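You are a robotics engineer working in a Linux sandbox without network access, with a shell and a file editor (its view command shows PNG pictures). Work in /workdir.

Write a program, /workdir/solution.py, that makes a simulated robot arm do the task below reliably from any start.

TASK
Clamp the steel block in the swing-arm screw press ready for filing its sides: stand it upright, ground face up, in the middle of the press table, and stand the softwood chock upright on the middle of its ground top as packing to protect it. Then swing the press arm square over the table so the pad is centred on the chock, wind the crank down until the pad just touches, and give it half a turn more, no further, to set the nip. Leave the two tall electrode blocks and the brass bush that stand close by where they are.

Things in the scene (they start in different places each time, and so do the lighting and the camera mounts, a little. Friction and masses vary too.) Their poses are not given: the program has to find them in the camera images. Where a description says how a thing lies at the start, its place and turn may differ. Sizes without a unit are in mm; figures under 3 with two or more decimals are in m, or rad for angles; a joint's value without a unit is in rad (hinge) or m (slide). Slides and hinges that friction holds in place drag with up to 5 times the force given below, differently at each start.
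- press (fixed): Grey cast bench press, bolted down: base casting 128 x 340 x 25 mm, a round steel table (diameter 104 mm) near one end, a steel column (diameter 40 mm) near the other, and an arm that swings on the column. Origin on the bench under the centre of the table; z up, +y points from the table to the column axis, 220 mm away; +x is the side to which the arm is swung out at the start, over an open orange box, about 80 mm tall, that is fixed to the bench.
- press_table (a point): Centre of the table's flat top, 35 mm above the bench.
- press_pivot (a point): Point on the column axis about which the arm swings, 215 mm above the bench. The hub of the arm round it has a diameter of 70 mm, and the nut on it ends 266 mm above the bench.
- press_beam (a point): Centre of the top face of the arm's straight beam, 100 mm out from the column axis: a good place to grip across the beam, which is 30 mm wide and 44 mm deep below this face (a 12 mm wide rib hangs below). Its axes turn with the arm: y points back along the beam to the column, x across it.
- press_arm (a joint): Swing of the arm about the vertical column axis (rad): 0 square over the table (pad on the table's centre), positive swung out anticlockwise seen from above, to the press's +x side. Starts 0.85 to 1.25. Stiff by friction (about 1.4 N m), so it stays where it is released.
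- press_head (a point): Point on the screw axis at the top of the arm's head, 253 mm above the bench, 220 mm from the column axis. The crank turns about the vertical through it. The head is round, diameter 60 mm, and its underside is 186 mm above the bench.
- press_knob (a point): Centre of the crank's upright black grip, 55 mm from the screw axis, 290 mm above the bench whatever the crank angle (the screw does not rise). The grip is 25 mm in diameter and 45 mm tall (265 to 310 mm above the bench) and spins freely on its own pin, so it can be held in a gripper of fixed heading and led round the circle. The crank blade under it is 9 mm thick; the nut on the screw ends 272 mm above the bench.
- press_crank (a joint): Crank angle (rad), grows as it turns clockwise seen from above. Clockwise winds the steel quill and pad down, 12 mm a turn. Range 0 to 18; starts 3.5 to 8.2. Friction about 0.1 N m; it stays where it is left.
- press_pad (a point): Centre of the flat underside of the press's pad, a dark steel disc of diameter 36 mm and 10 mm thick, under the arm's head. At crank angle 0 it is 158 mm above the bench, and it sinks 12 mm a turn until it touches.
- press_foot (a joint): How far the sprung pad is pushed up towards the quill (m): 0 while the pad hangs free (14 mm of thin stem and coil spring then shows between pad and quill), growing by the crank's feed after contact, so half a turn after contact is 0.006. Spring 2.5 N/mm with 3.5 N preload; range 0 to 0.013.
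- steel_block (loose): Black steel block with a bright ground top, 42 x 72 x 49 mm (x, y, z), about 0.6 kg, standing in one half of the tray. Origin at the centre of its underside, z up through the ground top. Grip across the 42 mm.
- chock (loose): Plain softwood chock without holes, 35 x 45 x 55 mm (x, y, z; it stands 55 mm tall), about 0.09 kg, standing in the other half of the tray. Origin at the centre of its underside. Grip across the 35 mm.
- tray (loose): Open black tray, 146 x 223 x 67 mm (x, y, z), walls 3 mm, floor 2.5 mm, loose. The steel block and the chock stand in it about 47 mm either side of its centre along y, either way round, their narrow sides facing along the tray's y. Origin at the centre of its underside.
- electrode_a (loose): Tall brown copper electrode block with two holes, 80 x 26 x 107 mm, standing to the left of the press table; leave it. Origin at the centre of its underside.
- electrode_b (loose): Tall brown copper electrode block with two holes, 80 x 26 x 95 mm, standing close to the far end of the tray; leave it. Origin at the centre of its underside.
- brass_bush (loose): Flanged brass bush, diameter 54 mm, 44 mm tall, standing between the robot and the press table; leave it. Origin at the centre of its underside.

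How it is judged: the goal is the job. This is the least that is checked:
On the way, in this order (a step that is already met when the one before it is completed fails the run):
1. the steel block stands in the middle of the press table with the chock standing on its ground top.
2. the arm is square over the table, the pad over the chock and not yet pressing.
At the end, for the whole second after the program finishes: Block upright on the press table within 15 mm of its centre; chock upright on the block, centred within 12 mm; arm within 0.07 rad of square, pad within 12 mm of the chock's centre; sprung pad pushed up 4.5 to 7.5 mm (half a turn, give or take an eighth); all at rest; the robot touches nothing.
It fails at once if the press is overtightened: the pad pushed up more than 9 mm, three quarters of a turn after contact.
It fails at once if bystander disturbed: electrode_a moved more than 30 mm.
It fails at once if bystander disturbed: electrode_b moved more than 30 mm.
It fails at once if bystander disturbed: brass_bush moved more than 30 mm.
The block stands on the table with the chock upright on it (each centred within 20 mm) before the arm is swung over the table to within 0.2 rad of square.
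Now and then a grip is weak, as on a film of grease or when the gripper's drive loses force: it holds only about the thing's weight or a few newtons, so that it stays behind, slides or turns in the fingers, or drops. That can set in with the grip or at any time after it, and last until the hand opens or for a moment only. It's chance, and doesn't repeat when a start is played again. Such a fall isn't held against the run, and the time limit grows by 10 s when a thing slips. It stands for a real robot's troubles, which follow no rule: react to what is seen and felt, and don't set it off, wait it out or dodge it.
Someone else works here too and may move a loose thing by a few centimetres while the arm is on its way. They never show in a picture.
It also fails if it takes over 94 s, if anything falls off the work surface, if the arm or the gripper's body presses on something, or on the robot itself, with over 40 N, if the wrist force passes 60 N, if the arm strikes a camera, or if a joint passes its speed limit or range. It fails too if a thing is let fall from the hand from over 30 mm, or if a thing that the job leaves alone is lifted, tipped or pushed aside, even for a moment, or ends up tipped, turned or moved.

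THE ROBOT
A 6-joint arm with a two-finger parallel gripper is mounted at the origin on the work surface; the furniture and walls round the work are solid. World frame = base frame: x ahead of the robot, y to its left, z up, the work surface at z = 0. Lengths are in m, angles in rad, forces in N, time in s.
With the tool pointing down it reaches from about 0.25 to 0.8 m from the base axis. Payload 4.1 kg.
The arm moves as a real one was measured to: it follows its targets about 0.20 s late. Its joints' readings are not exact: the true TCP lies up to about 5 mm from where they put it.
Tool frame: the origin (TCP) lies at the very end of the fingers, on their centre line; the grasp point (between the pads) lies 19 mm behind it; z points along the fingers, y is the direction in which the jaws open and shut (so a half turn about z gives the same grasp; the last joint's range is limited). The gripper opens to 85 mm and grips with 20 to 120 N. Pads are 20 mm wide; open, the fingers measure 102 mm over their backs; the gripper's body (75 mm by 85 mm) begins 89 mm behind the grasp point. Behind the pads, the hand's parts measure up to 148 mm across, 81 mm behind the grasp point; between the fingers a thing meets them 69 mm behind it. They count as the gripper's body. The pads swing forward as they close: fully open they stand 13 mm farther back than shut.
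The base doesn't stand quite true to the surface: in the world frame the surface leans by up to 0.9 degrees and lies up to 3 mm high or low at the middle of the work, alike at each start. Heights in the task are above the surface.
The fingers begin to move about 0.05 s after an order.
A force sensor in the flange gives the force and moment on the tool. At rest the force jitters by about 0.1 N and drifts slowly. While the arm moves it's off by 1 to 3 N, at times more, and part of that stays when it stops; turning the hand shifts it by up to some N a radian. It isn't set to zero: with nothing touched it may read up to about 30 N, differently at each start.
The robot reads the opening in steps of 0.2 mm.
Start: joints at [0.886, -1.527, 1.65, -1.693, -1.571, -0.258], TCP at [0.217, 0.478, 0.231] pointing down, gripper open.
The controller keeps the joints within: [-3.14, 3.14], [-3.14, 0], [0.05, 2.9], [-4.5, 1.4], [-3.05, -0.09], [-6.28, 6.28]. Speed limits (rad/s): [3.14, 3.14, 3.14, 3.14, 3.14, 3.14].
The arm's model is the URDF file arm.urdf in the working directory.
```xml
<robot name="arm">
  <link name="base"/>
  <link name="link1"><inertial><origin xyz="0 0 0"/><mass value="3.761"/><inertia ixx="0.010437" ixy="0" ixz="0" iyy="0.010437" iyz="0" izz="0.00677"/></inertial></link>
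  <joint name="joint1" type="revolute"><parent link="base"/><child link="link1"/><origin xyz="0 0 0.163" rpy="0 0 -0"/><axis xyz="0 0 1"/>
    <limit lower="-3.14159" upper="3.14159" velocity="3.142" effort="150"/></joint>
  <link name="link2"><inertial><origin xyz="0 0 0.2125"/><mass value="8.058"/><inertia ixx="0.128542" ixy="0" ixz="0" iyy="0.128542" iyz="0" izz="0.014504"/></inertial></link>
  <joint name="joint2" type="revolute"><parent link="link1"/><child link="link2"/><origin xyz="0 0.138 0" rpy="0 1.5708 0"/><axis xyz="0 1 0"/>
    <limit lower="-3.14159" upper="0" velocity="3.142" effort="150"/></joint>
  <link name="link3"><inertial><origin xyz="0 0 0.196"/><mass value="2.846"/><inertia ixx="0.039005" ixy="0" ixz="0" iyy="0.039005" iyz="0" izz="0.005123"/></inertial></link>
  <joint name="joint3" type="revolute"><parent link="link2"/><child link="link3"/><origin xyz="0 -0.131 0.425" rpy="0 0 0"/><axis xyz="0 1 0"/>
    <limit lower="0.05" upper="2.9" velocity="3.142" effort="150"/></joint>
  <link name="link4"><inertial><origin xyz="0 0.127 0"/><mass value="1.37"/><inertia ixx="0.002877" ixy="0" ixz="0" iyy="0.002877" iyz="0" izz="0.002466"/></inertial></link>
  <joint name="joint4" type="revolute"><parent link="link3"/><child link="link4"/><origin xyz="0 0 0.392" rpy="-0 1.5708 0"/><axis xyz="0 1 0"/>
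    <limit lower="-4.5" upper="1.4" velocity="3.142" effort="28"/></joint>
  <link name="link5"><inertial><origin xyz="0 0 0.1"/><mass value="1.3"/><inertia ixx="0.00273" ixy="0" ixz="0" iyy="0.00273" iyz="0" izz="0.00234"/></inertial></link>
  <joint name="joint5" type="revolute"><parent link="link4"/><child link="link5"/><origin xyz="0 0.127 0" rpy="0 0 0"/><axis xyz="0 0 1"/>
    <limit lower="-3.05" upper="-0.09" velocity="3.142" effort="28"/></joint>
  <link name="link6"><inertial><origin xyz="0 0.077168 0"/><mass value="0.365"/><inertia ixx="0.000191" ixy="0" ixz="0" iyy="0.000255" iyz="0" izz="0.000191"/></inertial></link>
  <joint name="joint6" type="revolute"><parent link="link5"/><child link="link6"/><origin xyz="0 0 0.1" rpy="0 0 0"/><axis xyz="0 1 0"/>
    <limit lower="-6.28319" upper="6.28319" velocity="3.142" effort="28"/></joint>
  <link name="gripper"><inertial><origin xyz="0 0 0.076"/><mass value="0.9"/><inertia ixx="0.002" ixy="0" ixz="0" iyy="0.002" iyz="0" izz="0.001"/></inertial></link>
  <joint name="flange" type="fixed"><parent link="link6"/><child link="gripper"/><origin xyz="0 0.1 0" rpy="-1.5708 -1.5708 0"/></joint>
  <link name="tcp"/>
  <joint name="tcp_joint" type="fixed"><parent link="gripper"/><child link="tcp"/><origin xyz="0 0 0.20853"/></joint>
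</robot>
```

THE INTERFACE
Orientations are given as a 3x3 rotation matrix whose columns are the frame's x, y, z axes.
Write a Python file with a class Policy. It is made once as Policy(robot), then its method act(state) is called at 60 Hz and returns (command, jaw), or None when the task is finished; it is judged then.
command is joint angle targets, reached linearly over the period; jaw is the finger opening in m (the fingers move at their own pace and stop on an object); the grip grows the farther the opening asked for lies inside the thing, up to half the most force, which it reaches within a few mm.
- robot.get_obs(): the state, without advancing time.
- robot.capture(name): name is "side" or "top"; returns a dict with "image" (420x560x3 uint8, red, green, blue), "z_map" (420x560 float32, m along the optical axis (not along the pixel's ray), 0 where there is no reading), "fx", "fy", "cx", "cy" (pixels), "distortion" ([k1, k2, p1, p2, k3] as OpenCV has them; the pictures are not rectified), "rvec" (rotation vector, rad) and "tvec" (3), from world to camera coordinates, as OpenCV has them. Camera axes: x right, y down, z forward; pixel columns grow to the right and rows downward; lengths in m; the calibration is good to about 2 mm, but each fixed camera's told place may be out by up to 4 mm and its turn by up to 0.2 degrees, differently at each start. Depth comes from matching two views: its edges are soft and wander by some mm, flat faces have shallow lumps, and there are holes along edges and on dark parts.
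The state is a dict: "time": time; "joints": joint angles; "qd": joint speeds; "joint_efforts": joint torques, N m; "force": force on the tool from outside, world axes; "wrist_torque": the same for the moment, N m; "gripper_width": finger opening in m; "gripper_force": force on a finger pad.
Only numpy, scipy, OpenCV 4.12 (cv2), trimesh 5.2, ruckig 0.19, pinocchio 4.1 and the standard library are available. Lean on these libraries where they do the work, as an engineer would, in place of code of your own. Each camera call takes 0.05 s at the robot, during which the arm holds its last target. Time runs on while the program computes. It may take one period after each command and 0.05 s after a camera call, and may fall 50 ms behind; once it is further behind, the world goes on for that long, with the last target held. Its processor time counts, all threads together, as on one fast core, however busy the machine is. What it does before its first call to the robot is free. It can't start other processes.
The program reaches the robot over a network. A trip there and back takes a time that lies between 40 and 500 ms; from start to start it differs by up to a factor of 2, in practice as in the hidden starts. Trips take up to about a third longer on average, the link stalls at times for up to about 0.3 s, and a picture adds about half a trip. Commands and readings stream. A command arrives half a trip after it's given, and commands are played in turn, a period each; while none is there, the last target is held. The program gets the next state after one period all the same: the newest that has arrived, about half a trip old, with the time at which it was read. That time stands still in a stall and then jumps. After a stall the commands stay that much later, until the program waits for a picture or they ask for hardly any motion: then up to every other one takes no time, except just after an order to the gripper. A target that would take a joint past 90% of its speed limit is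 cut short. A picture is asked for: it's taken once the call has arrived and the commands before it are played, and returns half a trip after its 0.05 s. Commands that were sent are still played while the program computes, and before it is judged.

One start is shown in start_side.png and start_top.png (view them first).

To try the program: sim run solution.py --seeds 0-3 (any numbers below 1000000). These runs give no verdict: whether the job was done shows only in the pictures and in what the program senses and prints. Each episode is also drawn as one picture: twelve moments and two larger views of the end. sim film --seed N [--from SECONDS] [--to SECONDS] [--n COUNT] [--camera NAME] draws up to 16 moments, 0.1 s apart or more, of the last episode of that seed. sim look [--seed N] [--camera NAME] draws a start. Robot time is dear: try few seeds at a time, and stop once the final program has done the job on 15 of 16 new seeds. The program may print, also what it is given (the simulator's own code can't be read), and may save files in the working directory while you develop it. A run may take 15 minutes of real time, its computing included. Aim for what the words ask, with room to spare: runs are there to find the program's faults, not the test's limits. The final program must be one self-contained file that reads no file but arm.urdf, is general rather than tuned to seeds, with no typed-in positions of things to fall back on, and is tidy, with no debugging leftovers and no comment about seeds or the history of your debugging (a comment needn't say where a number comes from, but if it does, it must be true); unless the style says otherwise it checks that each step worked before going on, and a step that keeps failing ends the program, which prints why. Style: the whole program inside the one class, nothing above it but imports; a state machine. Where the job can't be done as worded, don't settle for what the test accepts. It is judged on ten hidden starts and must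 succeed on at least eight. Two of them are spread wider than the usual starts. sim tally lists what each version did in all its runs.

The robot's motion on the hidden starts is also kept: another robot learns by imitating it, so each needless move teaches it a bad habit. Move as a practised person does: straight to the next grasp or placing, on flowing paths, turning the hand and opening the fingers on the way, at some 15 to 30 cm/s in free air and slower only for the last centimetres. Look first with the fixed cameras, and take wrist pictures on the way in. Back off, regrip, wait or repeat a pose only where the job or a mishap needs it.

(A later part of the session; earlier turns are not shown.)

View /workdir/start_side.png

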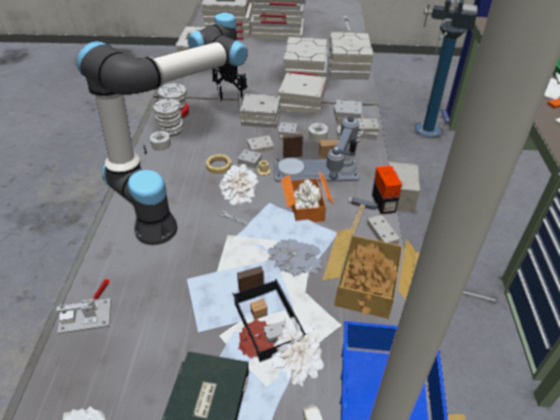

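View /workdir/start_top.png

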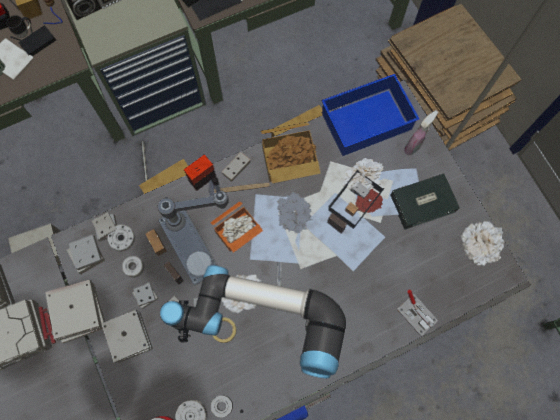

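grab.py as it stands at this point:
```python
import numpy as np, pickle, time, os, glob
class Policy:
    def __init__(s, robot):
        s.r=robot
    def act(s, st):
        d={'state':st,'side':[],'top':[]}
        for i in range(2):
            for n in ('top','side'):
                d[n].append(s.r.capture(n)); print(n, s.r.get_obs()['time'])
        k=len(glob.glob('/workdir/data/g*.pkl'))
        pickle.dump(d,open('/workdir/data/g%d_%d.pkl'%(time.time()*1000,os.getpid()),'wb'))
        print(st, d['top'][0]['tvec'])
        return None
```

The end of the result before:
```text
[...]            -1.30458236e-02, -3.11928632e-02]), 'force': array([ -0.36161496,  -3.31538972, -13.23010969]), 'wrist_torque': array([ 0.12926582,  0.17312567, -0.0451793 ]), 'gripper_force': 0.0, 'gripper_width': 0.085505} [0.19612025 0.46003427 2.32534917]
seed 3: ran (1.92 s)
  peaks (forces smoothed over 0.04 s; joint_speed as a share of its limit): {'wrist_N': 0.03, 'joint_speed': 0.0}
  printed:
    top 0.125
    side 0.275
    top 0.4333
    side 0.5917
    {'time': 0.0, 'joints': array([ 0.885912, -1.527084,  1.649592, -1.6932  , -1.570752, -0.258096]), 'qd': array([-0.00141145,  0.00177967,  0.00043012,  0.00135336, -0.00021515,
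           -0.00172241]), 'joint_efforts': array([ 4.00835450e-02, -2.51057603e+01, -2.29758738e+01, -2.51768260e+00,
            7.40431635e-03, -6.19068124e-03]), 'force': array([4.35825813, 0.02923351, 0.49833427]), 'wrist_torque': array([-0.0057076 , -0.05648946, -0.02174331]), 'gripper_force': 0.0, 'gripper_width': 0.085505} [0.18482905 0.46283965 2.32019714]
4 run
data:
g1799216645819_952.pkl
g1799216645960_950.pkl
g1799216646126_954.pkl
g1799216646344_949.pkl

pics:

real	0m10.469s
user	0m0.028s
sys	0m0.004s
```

```bash
cd /workdir; cat > ortho.py <<'E'
import numpy as np, cv2, pickle, glob, sys
def cloud(c, up=1):
    K=np.array([[c['fx'],0,c['cx']],[0,c['fy'],c['cy']],[0,0,1]])
    v,u=np.mgrid[0:420,0:560]
    n=cv2.undistortPoints(np.stack([u,v],-1).reshape(-1,1,2).astype(np.float32),K,np.array(c['distortion'])).reshape(420,560,2)
    z=c['z_map']; P=np.dstack([n*z[...,None],z])
    R=cv2.Rodrigues(np.array(c['rvec'],float))[0]
    return (P-np.array(c['tvec']))@R, z>0
def proj(c,P):
    K=np.array([[c['fx'],0,c['cx']],[0,c['fy'],c['cy']],[0,0,1]])
    return cv2.projectPoints(np.asarray(P,float).reshape(-1,3),np.array(c['rvec'],float),np.array(c['tvec'],float),K,np.array(c['distortion'],float))[0].reshape(-1,2)
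def crop(c,P,r=50,s=6):
    u,v=np.round(proj(c,P)[0]).astype(int)
    W,ok=cloud(c)
    h=cv2.applyColorMap(np.clip((W[...,2]+0.02)/0.34*255,0,255).astype(np.uint8),cv2.COLORMAP_TURBO); h[~ok]=0
    out=[]
    for im,i in ((c['image'][...,::-1],cv2.INTER_CUBIC),(h,cv2.INTER_NEAREST)):
        im=cv2.copyMakeBorder(np.ascontiguousarray(im),r,r,r,r,0)[v:v+2*r,u:u+2*r]
        out.append(cv2.resize(im,None,fx=s,fy=s,interpolation=i))
    return np.hstack(out)
if __name__=='__main__':
  fs=sorted(glob.glob('data/g*.pkl'))
  for i,f in enumerate(fs):
    d=pickle.load(open(f,'rb'))
    for n in ('top','side'):
        c=d[n][0]; R=cv2.Rodrigues(np.array(c['rvec']))[0]
        print(n,c['fx'],c['fy'],c['cx'],c['cy'],np.round(c['distortion'],3),-R.T@c['tvec'],R[2])
    cv2.imwrite('pics/p%d.png'%i,np.vstack([crop(d[n][0],[0.6,0.1,0.1],60,5) for n in ('top','side')]))
    cv2.imwrite('pics/t%d.png'%i,np.vstack([crop(d[n][0],[0.4,-0.4,0.03],50,6) for n in ('top','side')]))
E
python3 ortho.py
```

View /workdir/pics/p0.png

View /workdir/pics/t0.png

```text
top 555.1705008142718 555.1705008142718 280.865904176679 208.36502842998368 [-0.088  0.     0.     0.     0.   ] [-0.12096199  0.25584846  2.36162089] [ 0.25764036 -0.13324103 -0.95701007]
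side 496.312820554889 496.312820554889 283.26353695572794 200.97619967244046 [-0.05  0.    0.    0.    0.  ] [ 0.50193388 -1.22825114  1.27315775] [-0.01318382  0.7421717  -0.67008011]
top 555.1705008142718 555.1705008142718 280.865904176679 208.36502842998368 [-0.088  0.     0.     0.     0.   ] [-0.10768569  0.27397387  2.33799246] [ 0.26070682 -0.13775075 -0.95554   ]
side 496.312820554889 496.312820554889 283.26353695572794 200.97619967244046 [-0.05  0.    0.    0.    0.  ] [ 0.47991505 -1.22708232  1.25542591] [-0.01137356  0.73688511 -0.67592232]
top 555.1705008142718 555.1705008142718 280.865904176679 208.36502842998368 [-0.088  0.     0.     0.     0.   ] [-0.10547019  0.25531975  2.35698641] [ 0.25097696 -0.13488152 -0.95854971]
side 496.312820554889 496.312820554889 283.26353695572794 200.97619967244046 [-0.05  0.    0.    0.    0.  ] [ 0.4795472  -1.23158354  1.26944693] [-0.00131001  0.73390063 -0.67925559]
top 555.1705008142718 555.1705008142718 280.865904176679 208.36502842998368 [-0.088  0.     0.     0.     0.   ] [-0.1054304   0.26254208  2.33504698] [ 0.24684891 -0.14047684 -0.95881795]
side 496.312820554889 496.312820554889 283.26353695572794 200.97619967244046 [-0.05  0.    0.    0.    0.  ] [ 0.49739815 -1.22199129  1.27844545] [-0.02119386  0.72008347 -0.69356371]
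```

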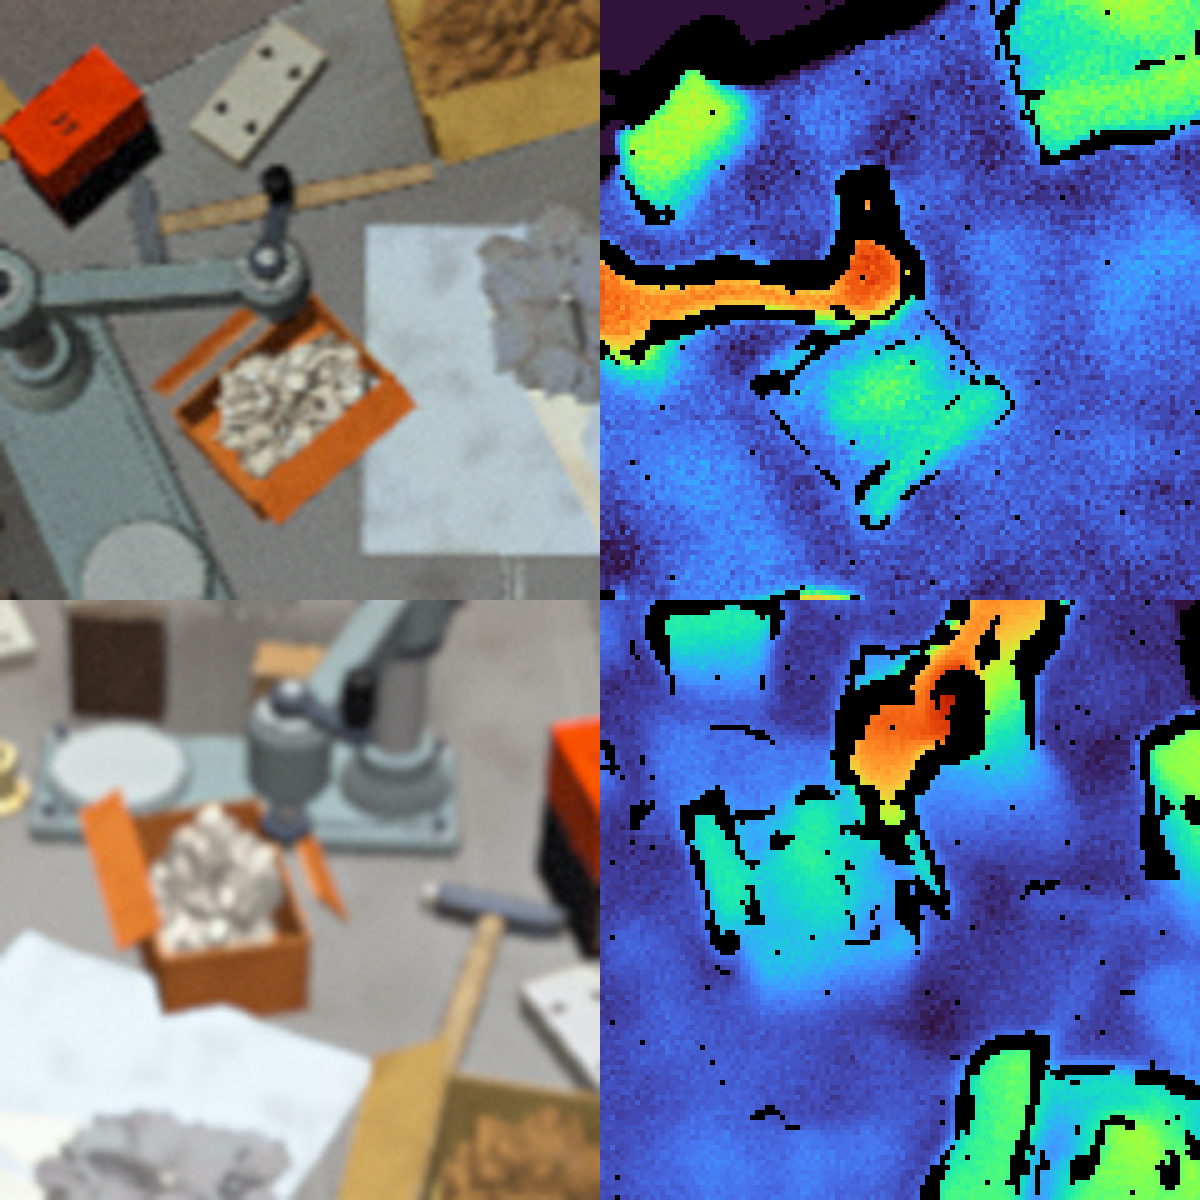

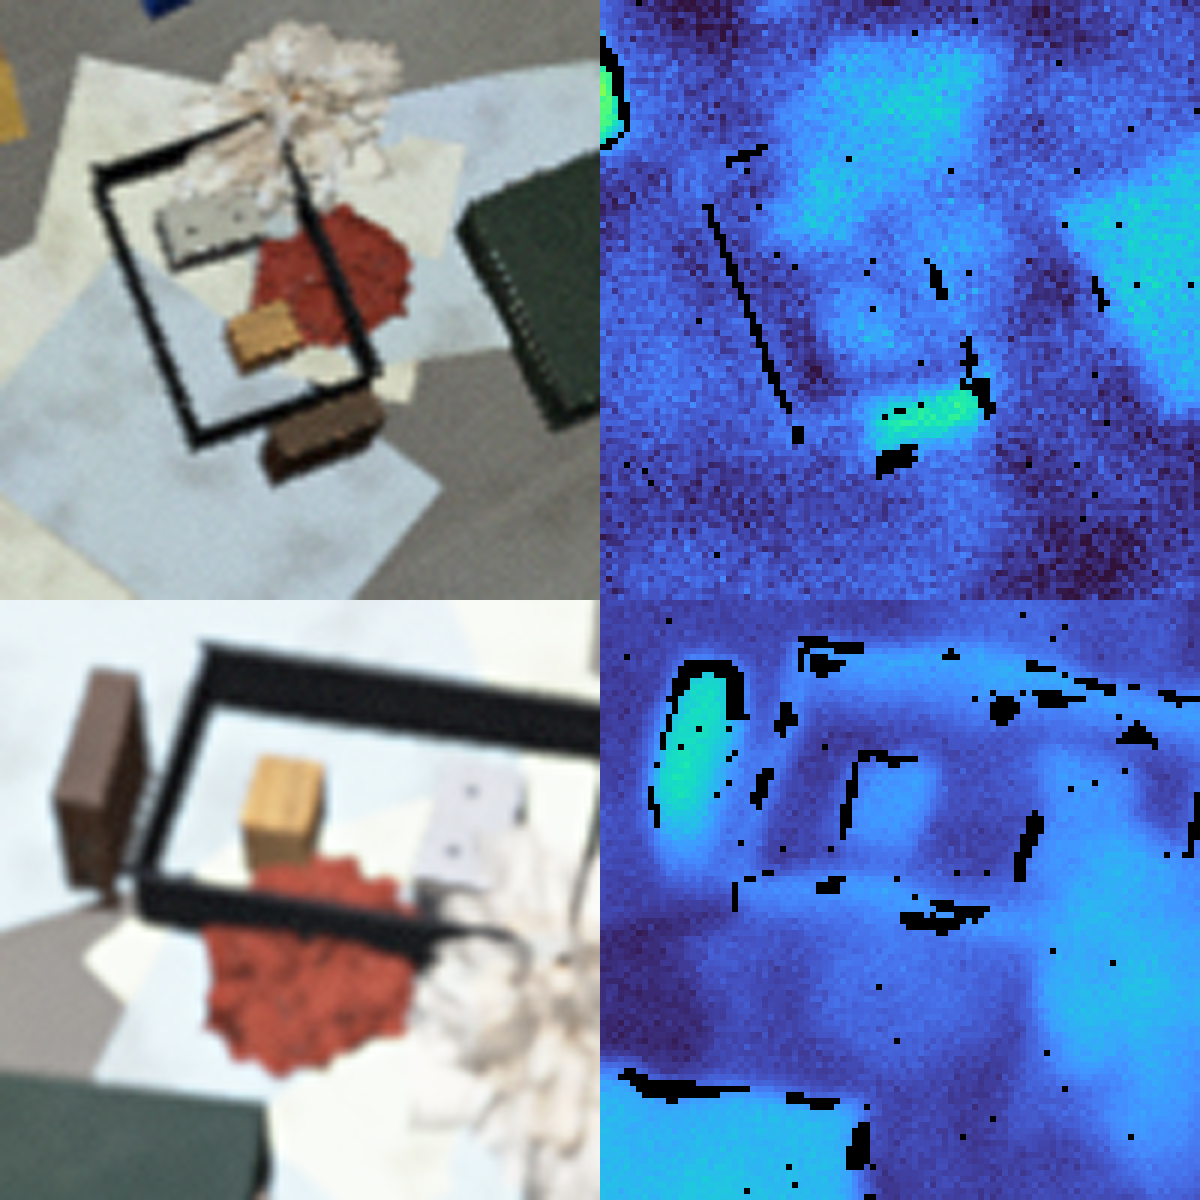

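```bash
cd /workdir; cat > v1.py <<'E'
from ortho import *
fs=sorted(glob.glob('data/g*.pkl'))
D=[pickle.load(open(f,'rb')) for f in fs]
cv2.imwrite('pics/a.png',np.vstack([np.hstack([d[n][0]['image'][...,::-1] for n in ('top','side')]) for d in D]))
cv2.imwrite('pics/b.png',np.hstack([np.vstack([crop(d[n][0],[0.6,0.2,0.1],60,4)[:,:480] for n in ('top','side')]) for d in D]))
cv2.imwrite('pics/c.png',np.hstack([np.vstack([crop(d[n][0],[0.4,-0.4,0.03],60,4)[:,:480] for n in ('top','side')]) for d in D]))
E
python3 v1.py
```

View /workdir/pics/a.png

View /workdir/pics/b.png

View /workdir/pics/c.png

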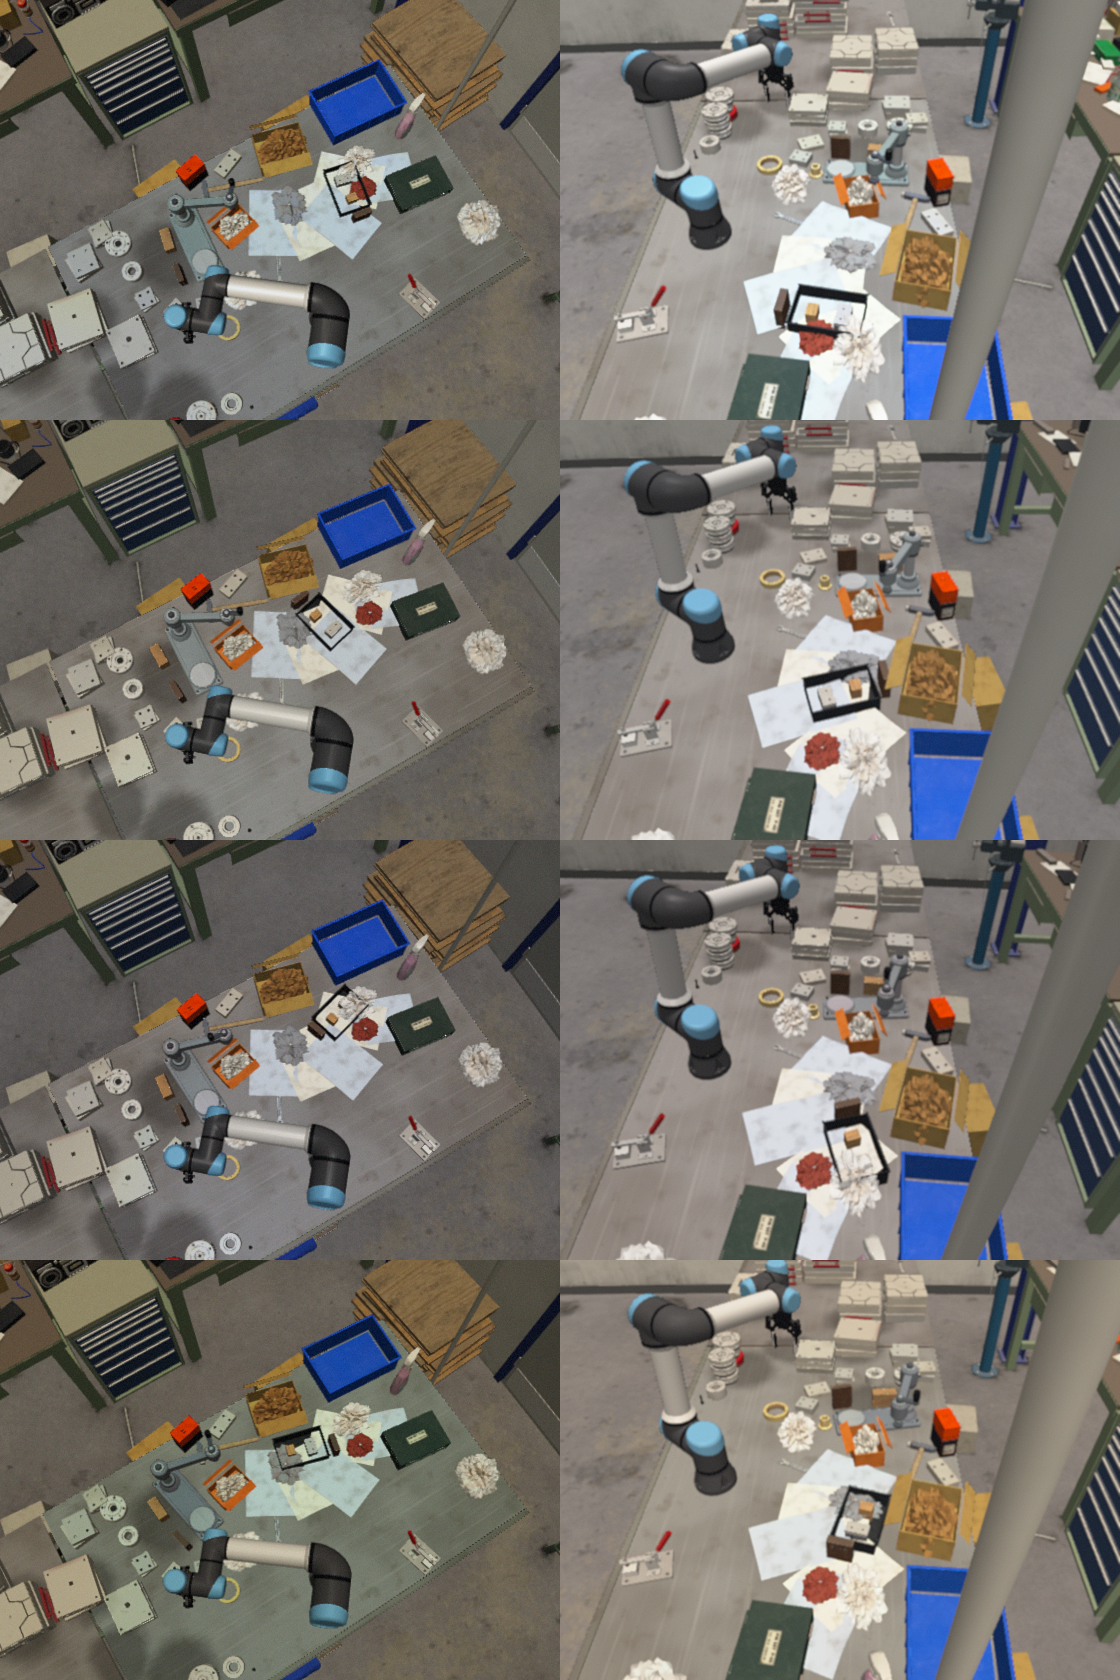

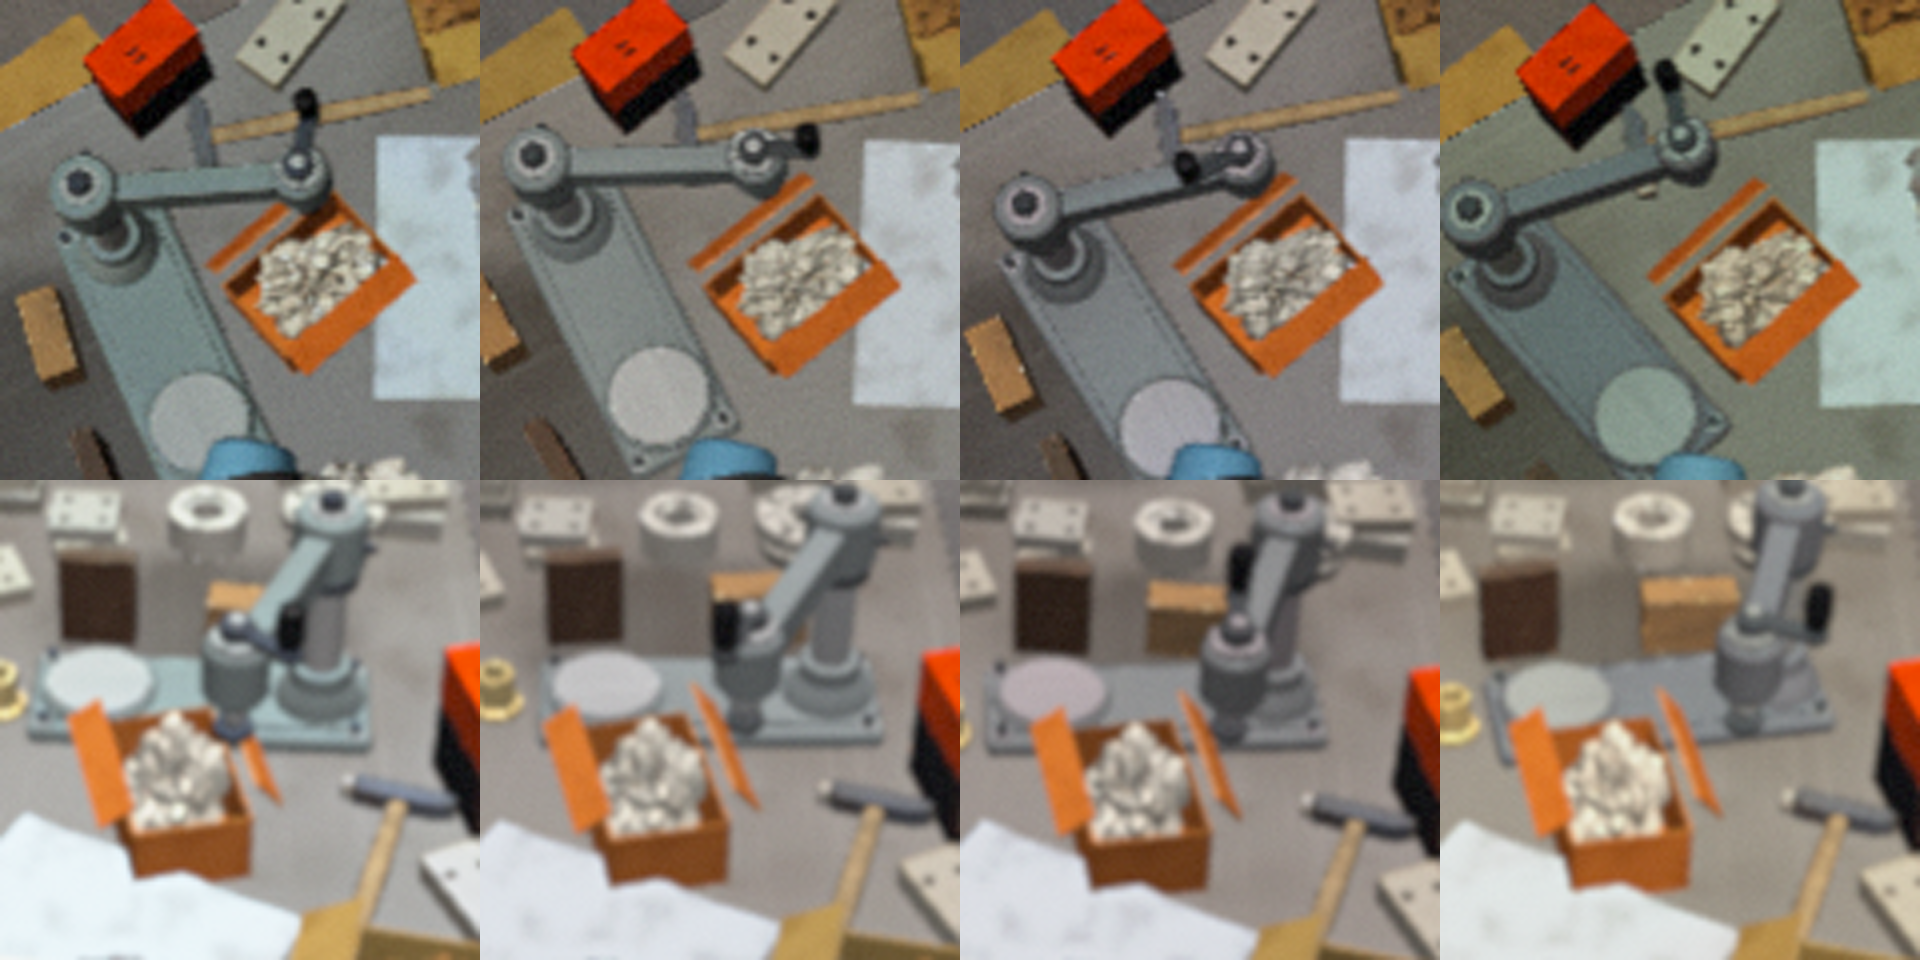

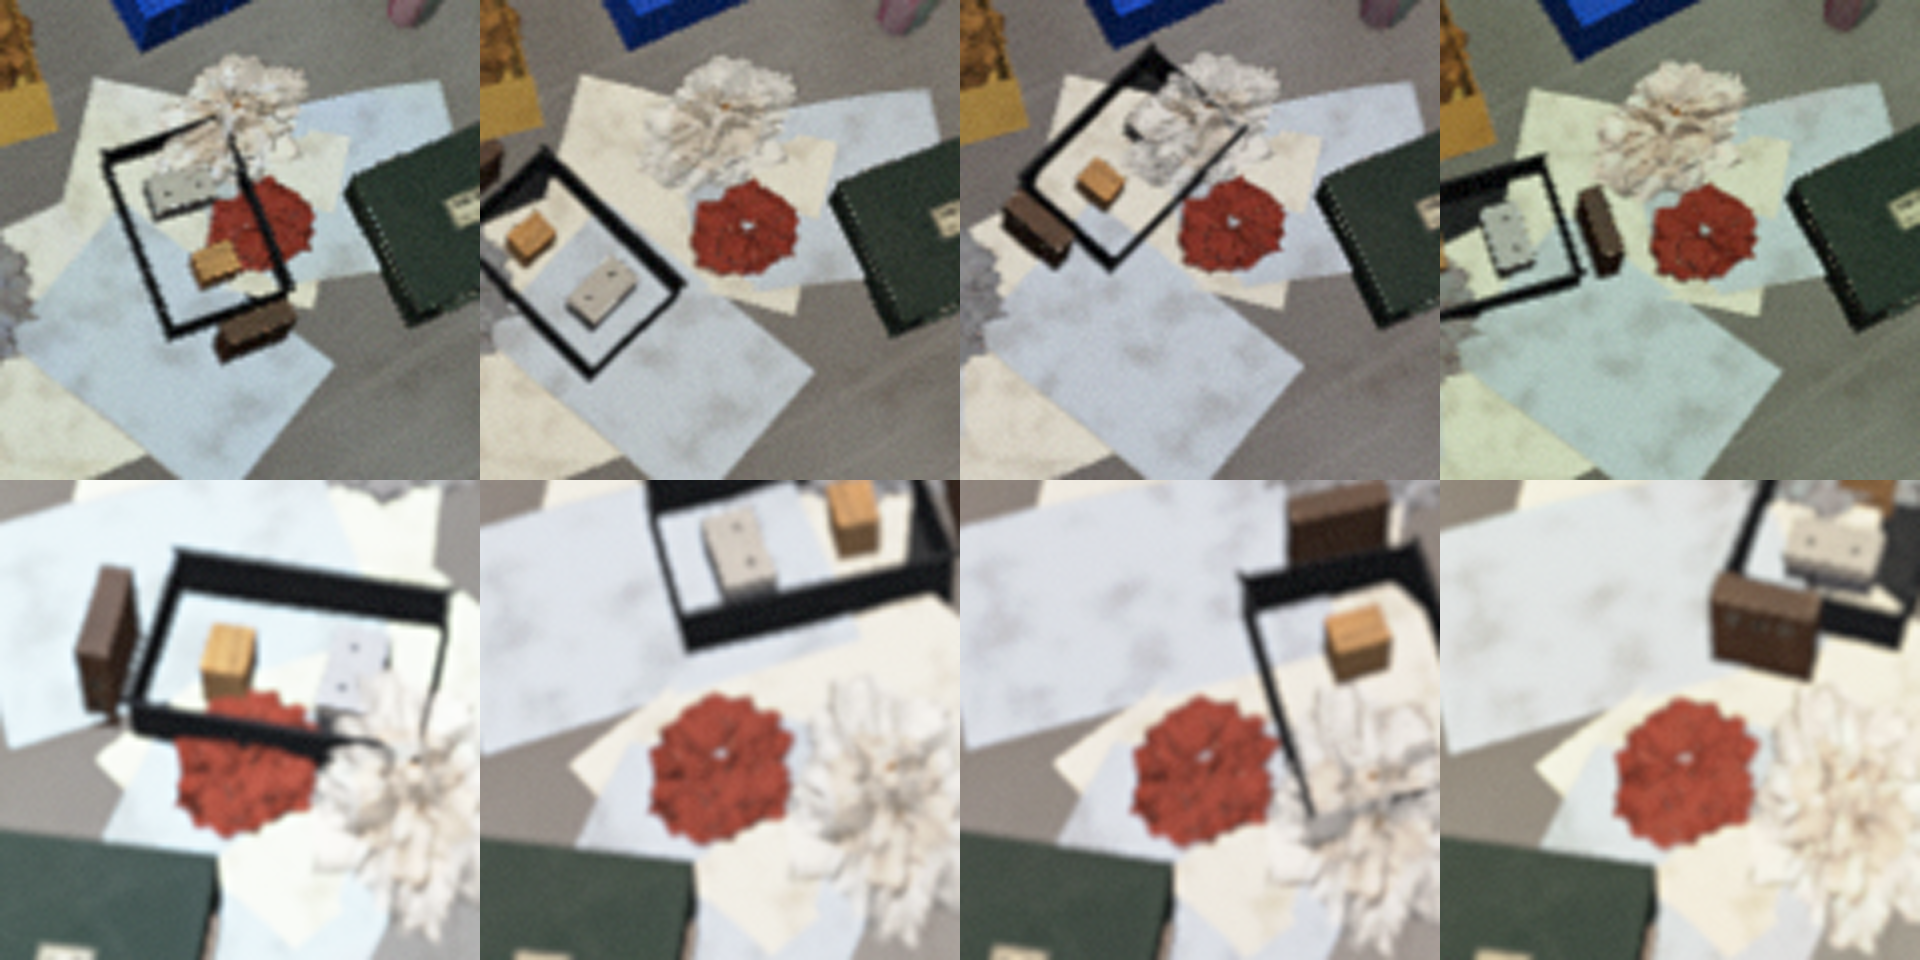

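```bash
cd /workdir; sed -i 's/for i in range(2)/for i in range(1)/; s/print(st, d/print(d/' grab.py; sim run grab.py --seeds 4-23 | grep -E "seed|side" | paste - - ; sim look --seed 2; sim look --seed 2 --camera foo; ls pics
```

```text
seed 4: ran (1.62 s)	    side 0.2917
seed 5: ran (1.57 s)	    side 0.2417
seed 6: ran (1.52 s)	    side 0.2083
seed 7: ran (1.54 s)	    side 0.2167
seed 8: ran (1.62 s)	    side 0.2917
seed 9: ran (1.58 s)	    side 0.2583
seed 10: ran (1.59 s)	    side 0.2583
seed 11: ran (1.52 s)	    side 0.2083
seed 12: ran (1.59 s)	    side 0.2583
seed 13: ran (1.59 s)	    side 0.2583
seed 14: ran (1.56 s)	    side 0.2333
seed 15: ran (1.57 s)	    side 0.2417
seed 16: ran (1.52 s)	    side 0.2083
seed 17: ran (1.54 s)	    side 0.2167
seed 18: ran (1.53 s)	    side 0.2167
seed 19: ran (1.52 s)	    side 0.2083
seed 20: ran (1.59 s)	    side 0.2667
seed 21: ran (1.52 s)	    side 0.2083
seed 22: ran (1.52 s)	    side 0.2083
seed 23: ran (1.53 s)	    side 0.2167
picture: /workdir/pics/look_1.png
a.png
b.png
c.png
look_1.png
p0.png
p1.png
p2.png
p3.png
t0.png
t1.png
t2.png
t3.png
refused: cameras: side, top
```

```bash
cd /workdir; cat > v1.py <<'E'
from ortho import *
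fs=sorted(glob.glob('data/g*.pkl'))
D=[pickle.load(open(f,'rb')) for f in fs]
def rect(c,x0,x1,y0,y1,z,res):
    xs=np.arange(x0,x1,res); ys=np.arange(y1,y0,-res)
    X,Y=np.meshgrid(xs,ys); uv=proj(c,np.stack([X,Y,0*X+z],-1)).reshape(*X.shape,2).astype(np.float32)
    return cv2.remap(np.ascontiguousarray(c['image'][...,::-1]),uv[...,0],uv[...,1],cv2.INTER_CUBIC)
if __name__=='__main__':
  for n in ('top','side'):
    T=[rect(d[n][0],0.2,0.76,-0.64,0.0,0.055,0.0017) for d in D]
    cv2.imwrite('pics/%s.png'%n,np.vstack([np.hstack(T[i:i+6]) for i in range(0,24,6)]))
E
python3 v1.py
```

View /workdir/pics/top.png

View /workdir/pics/side.png

View /workdir/pics/look_1.png

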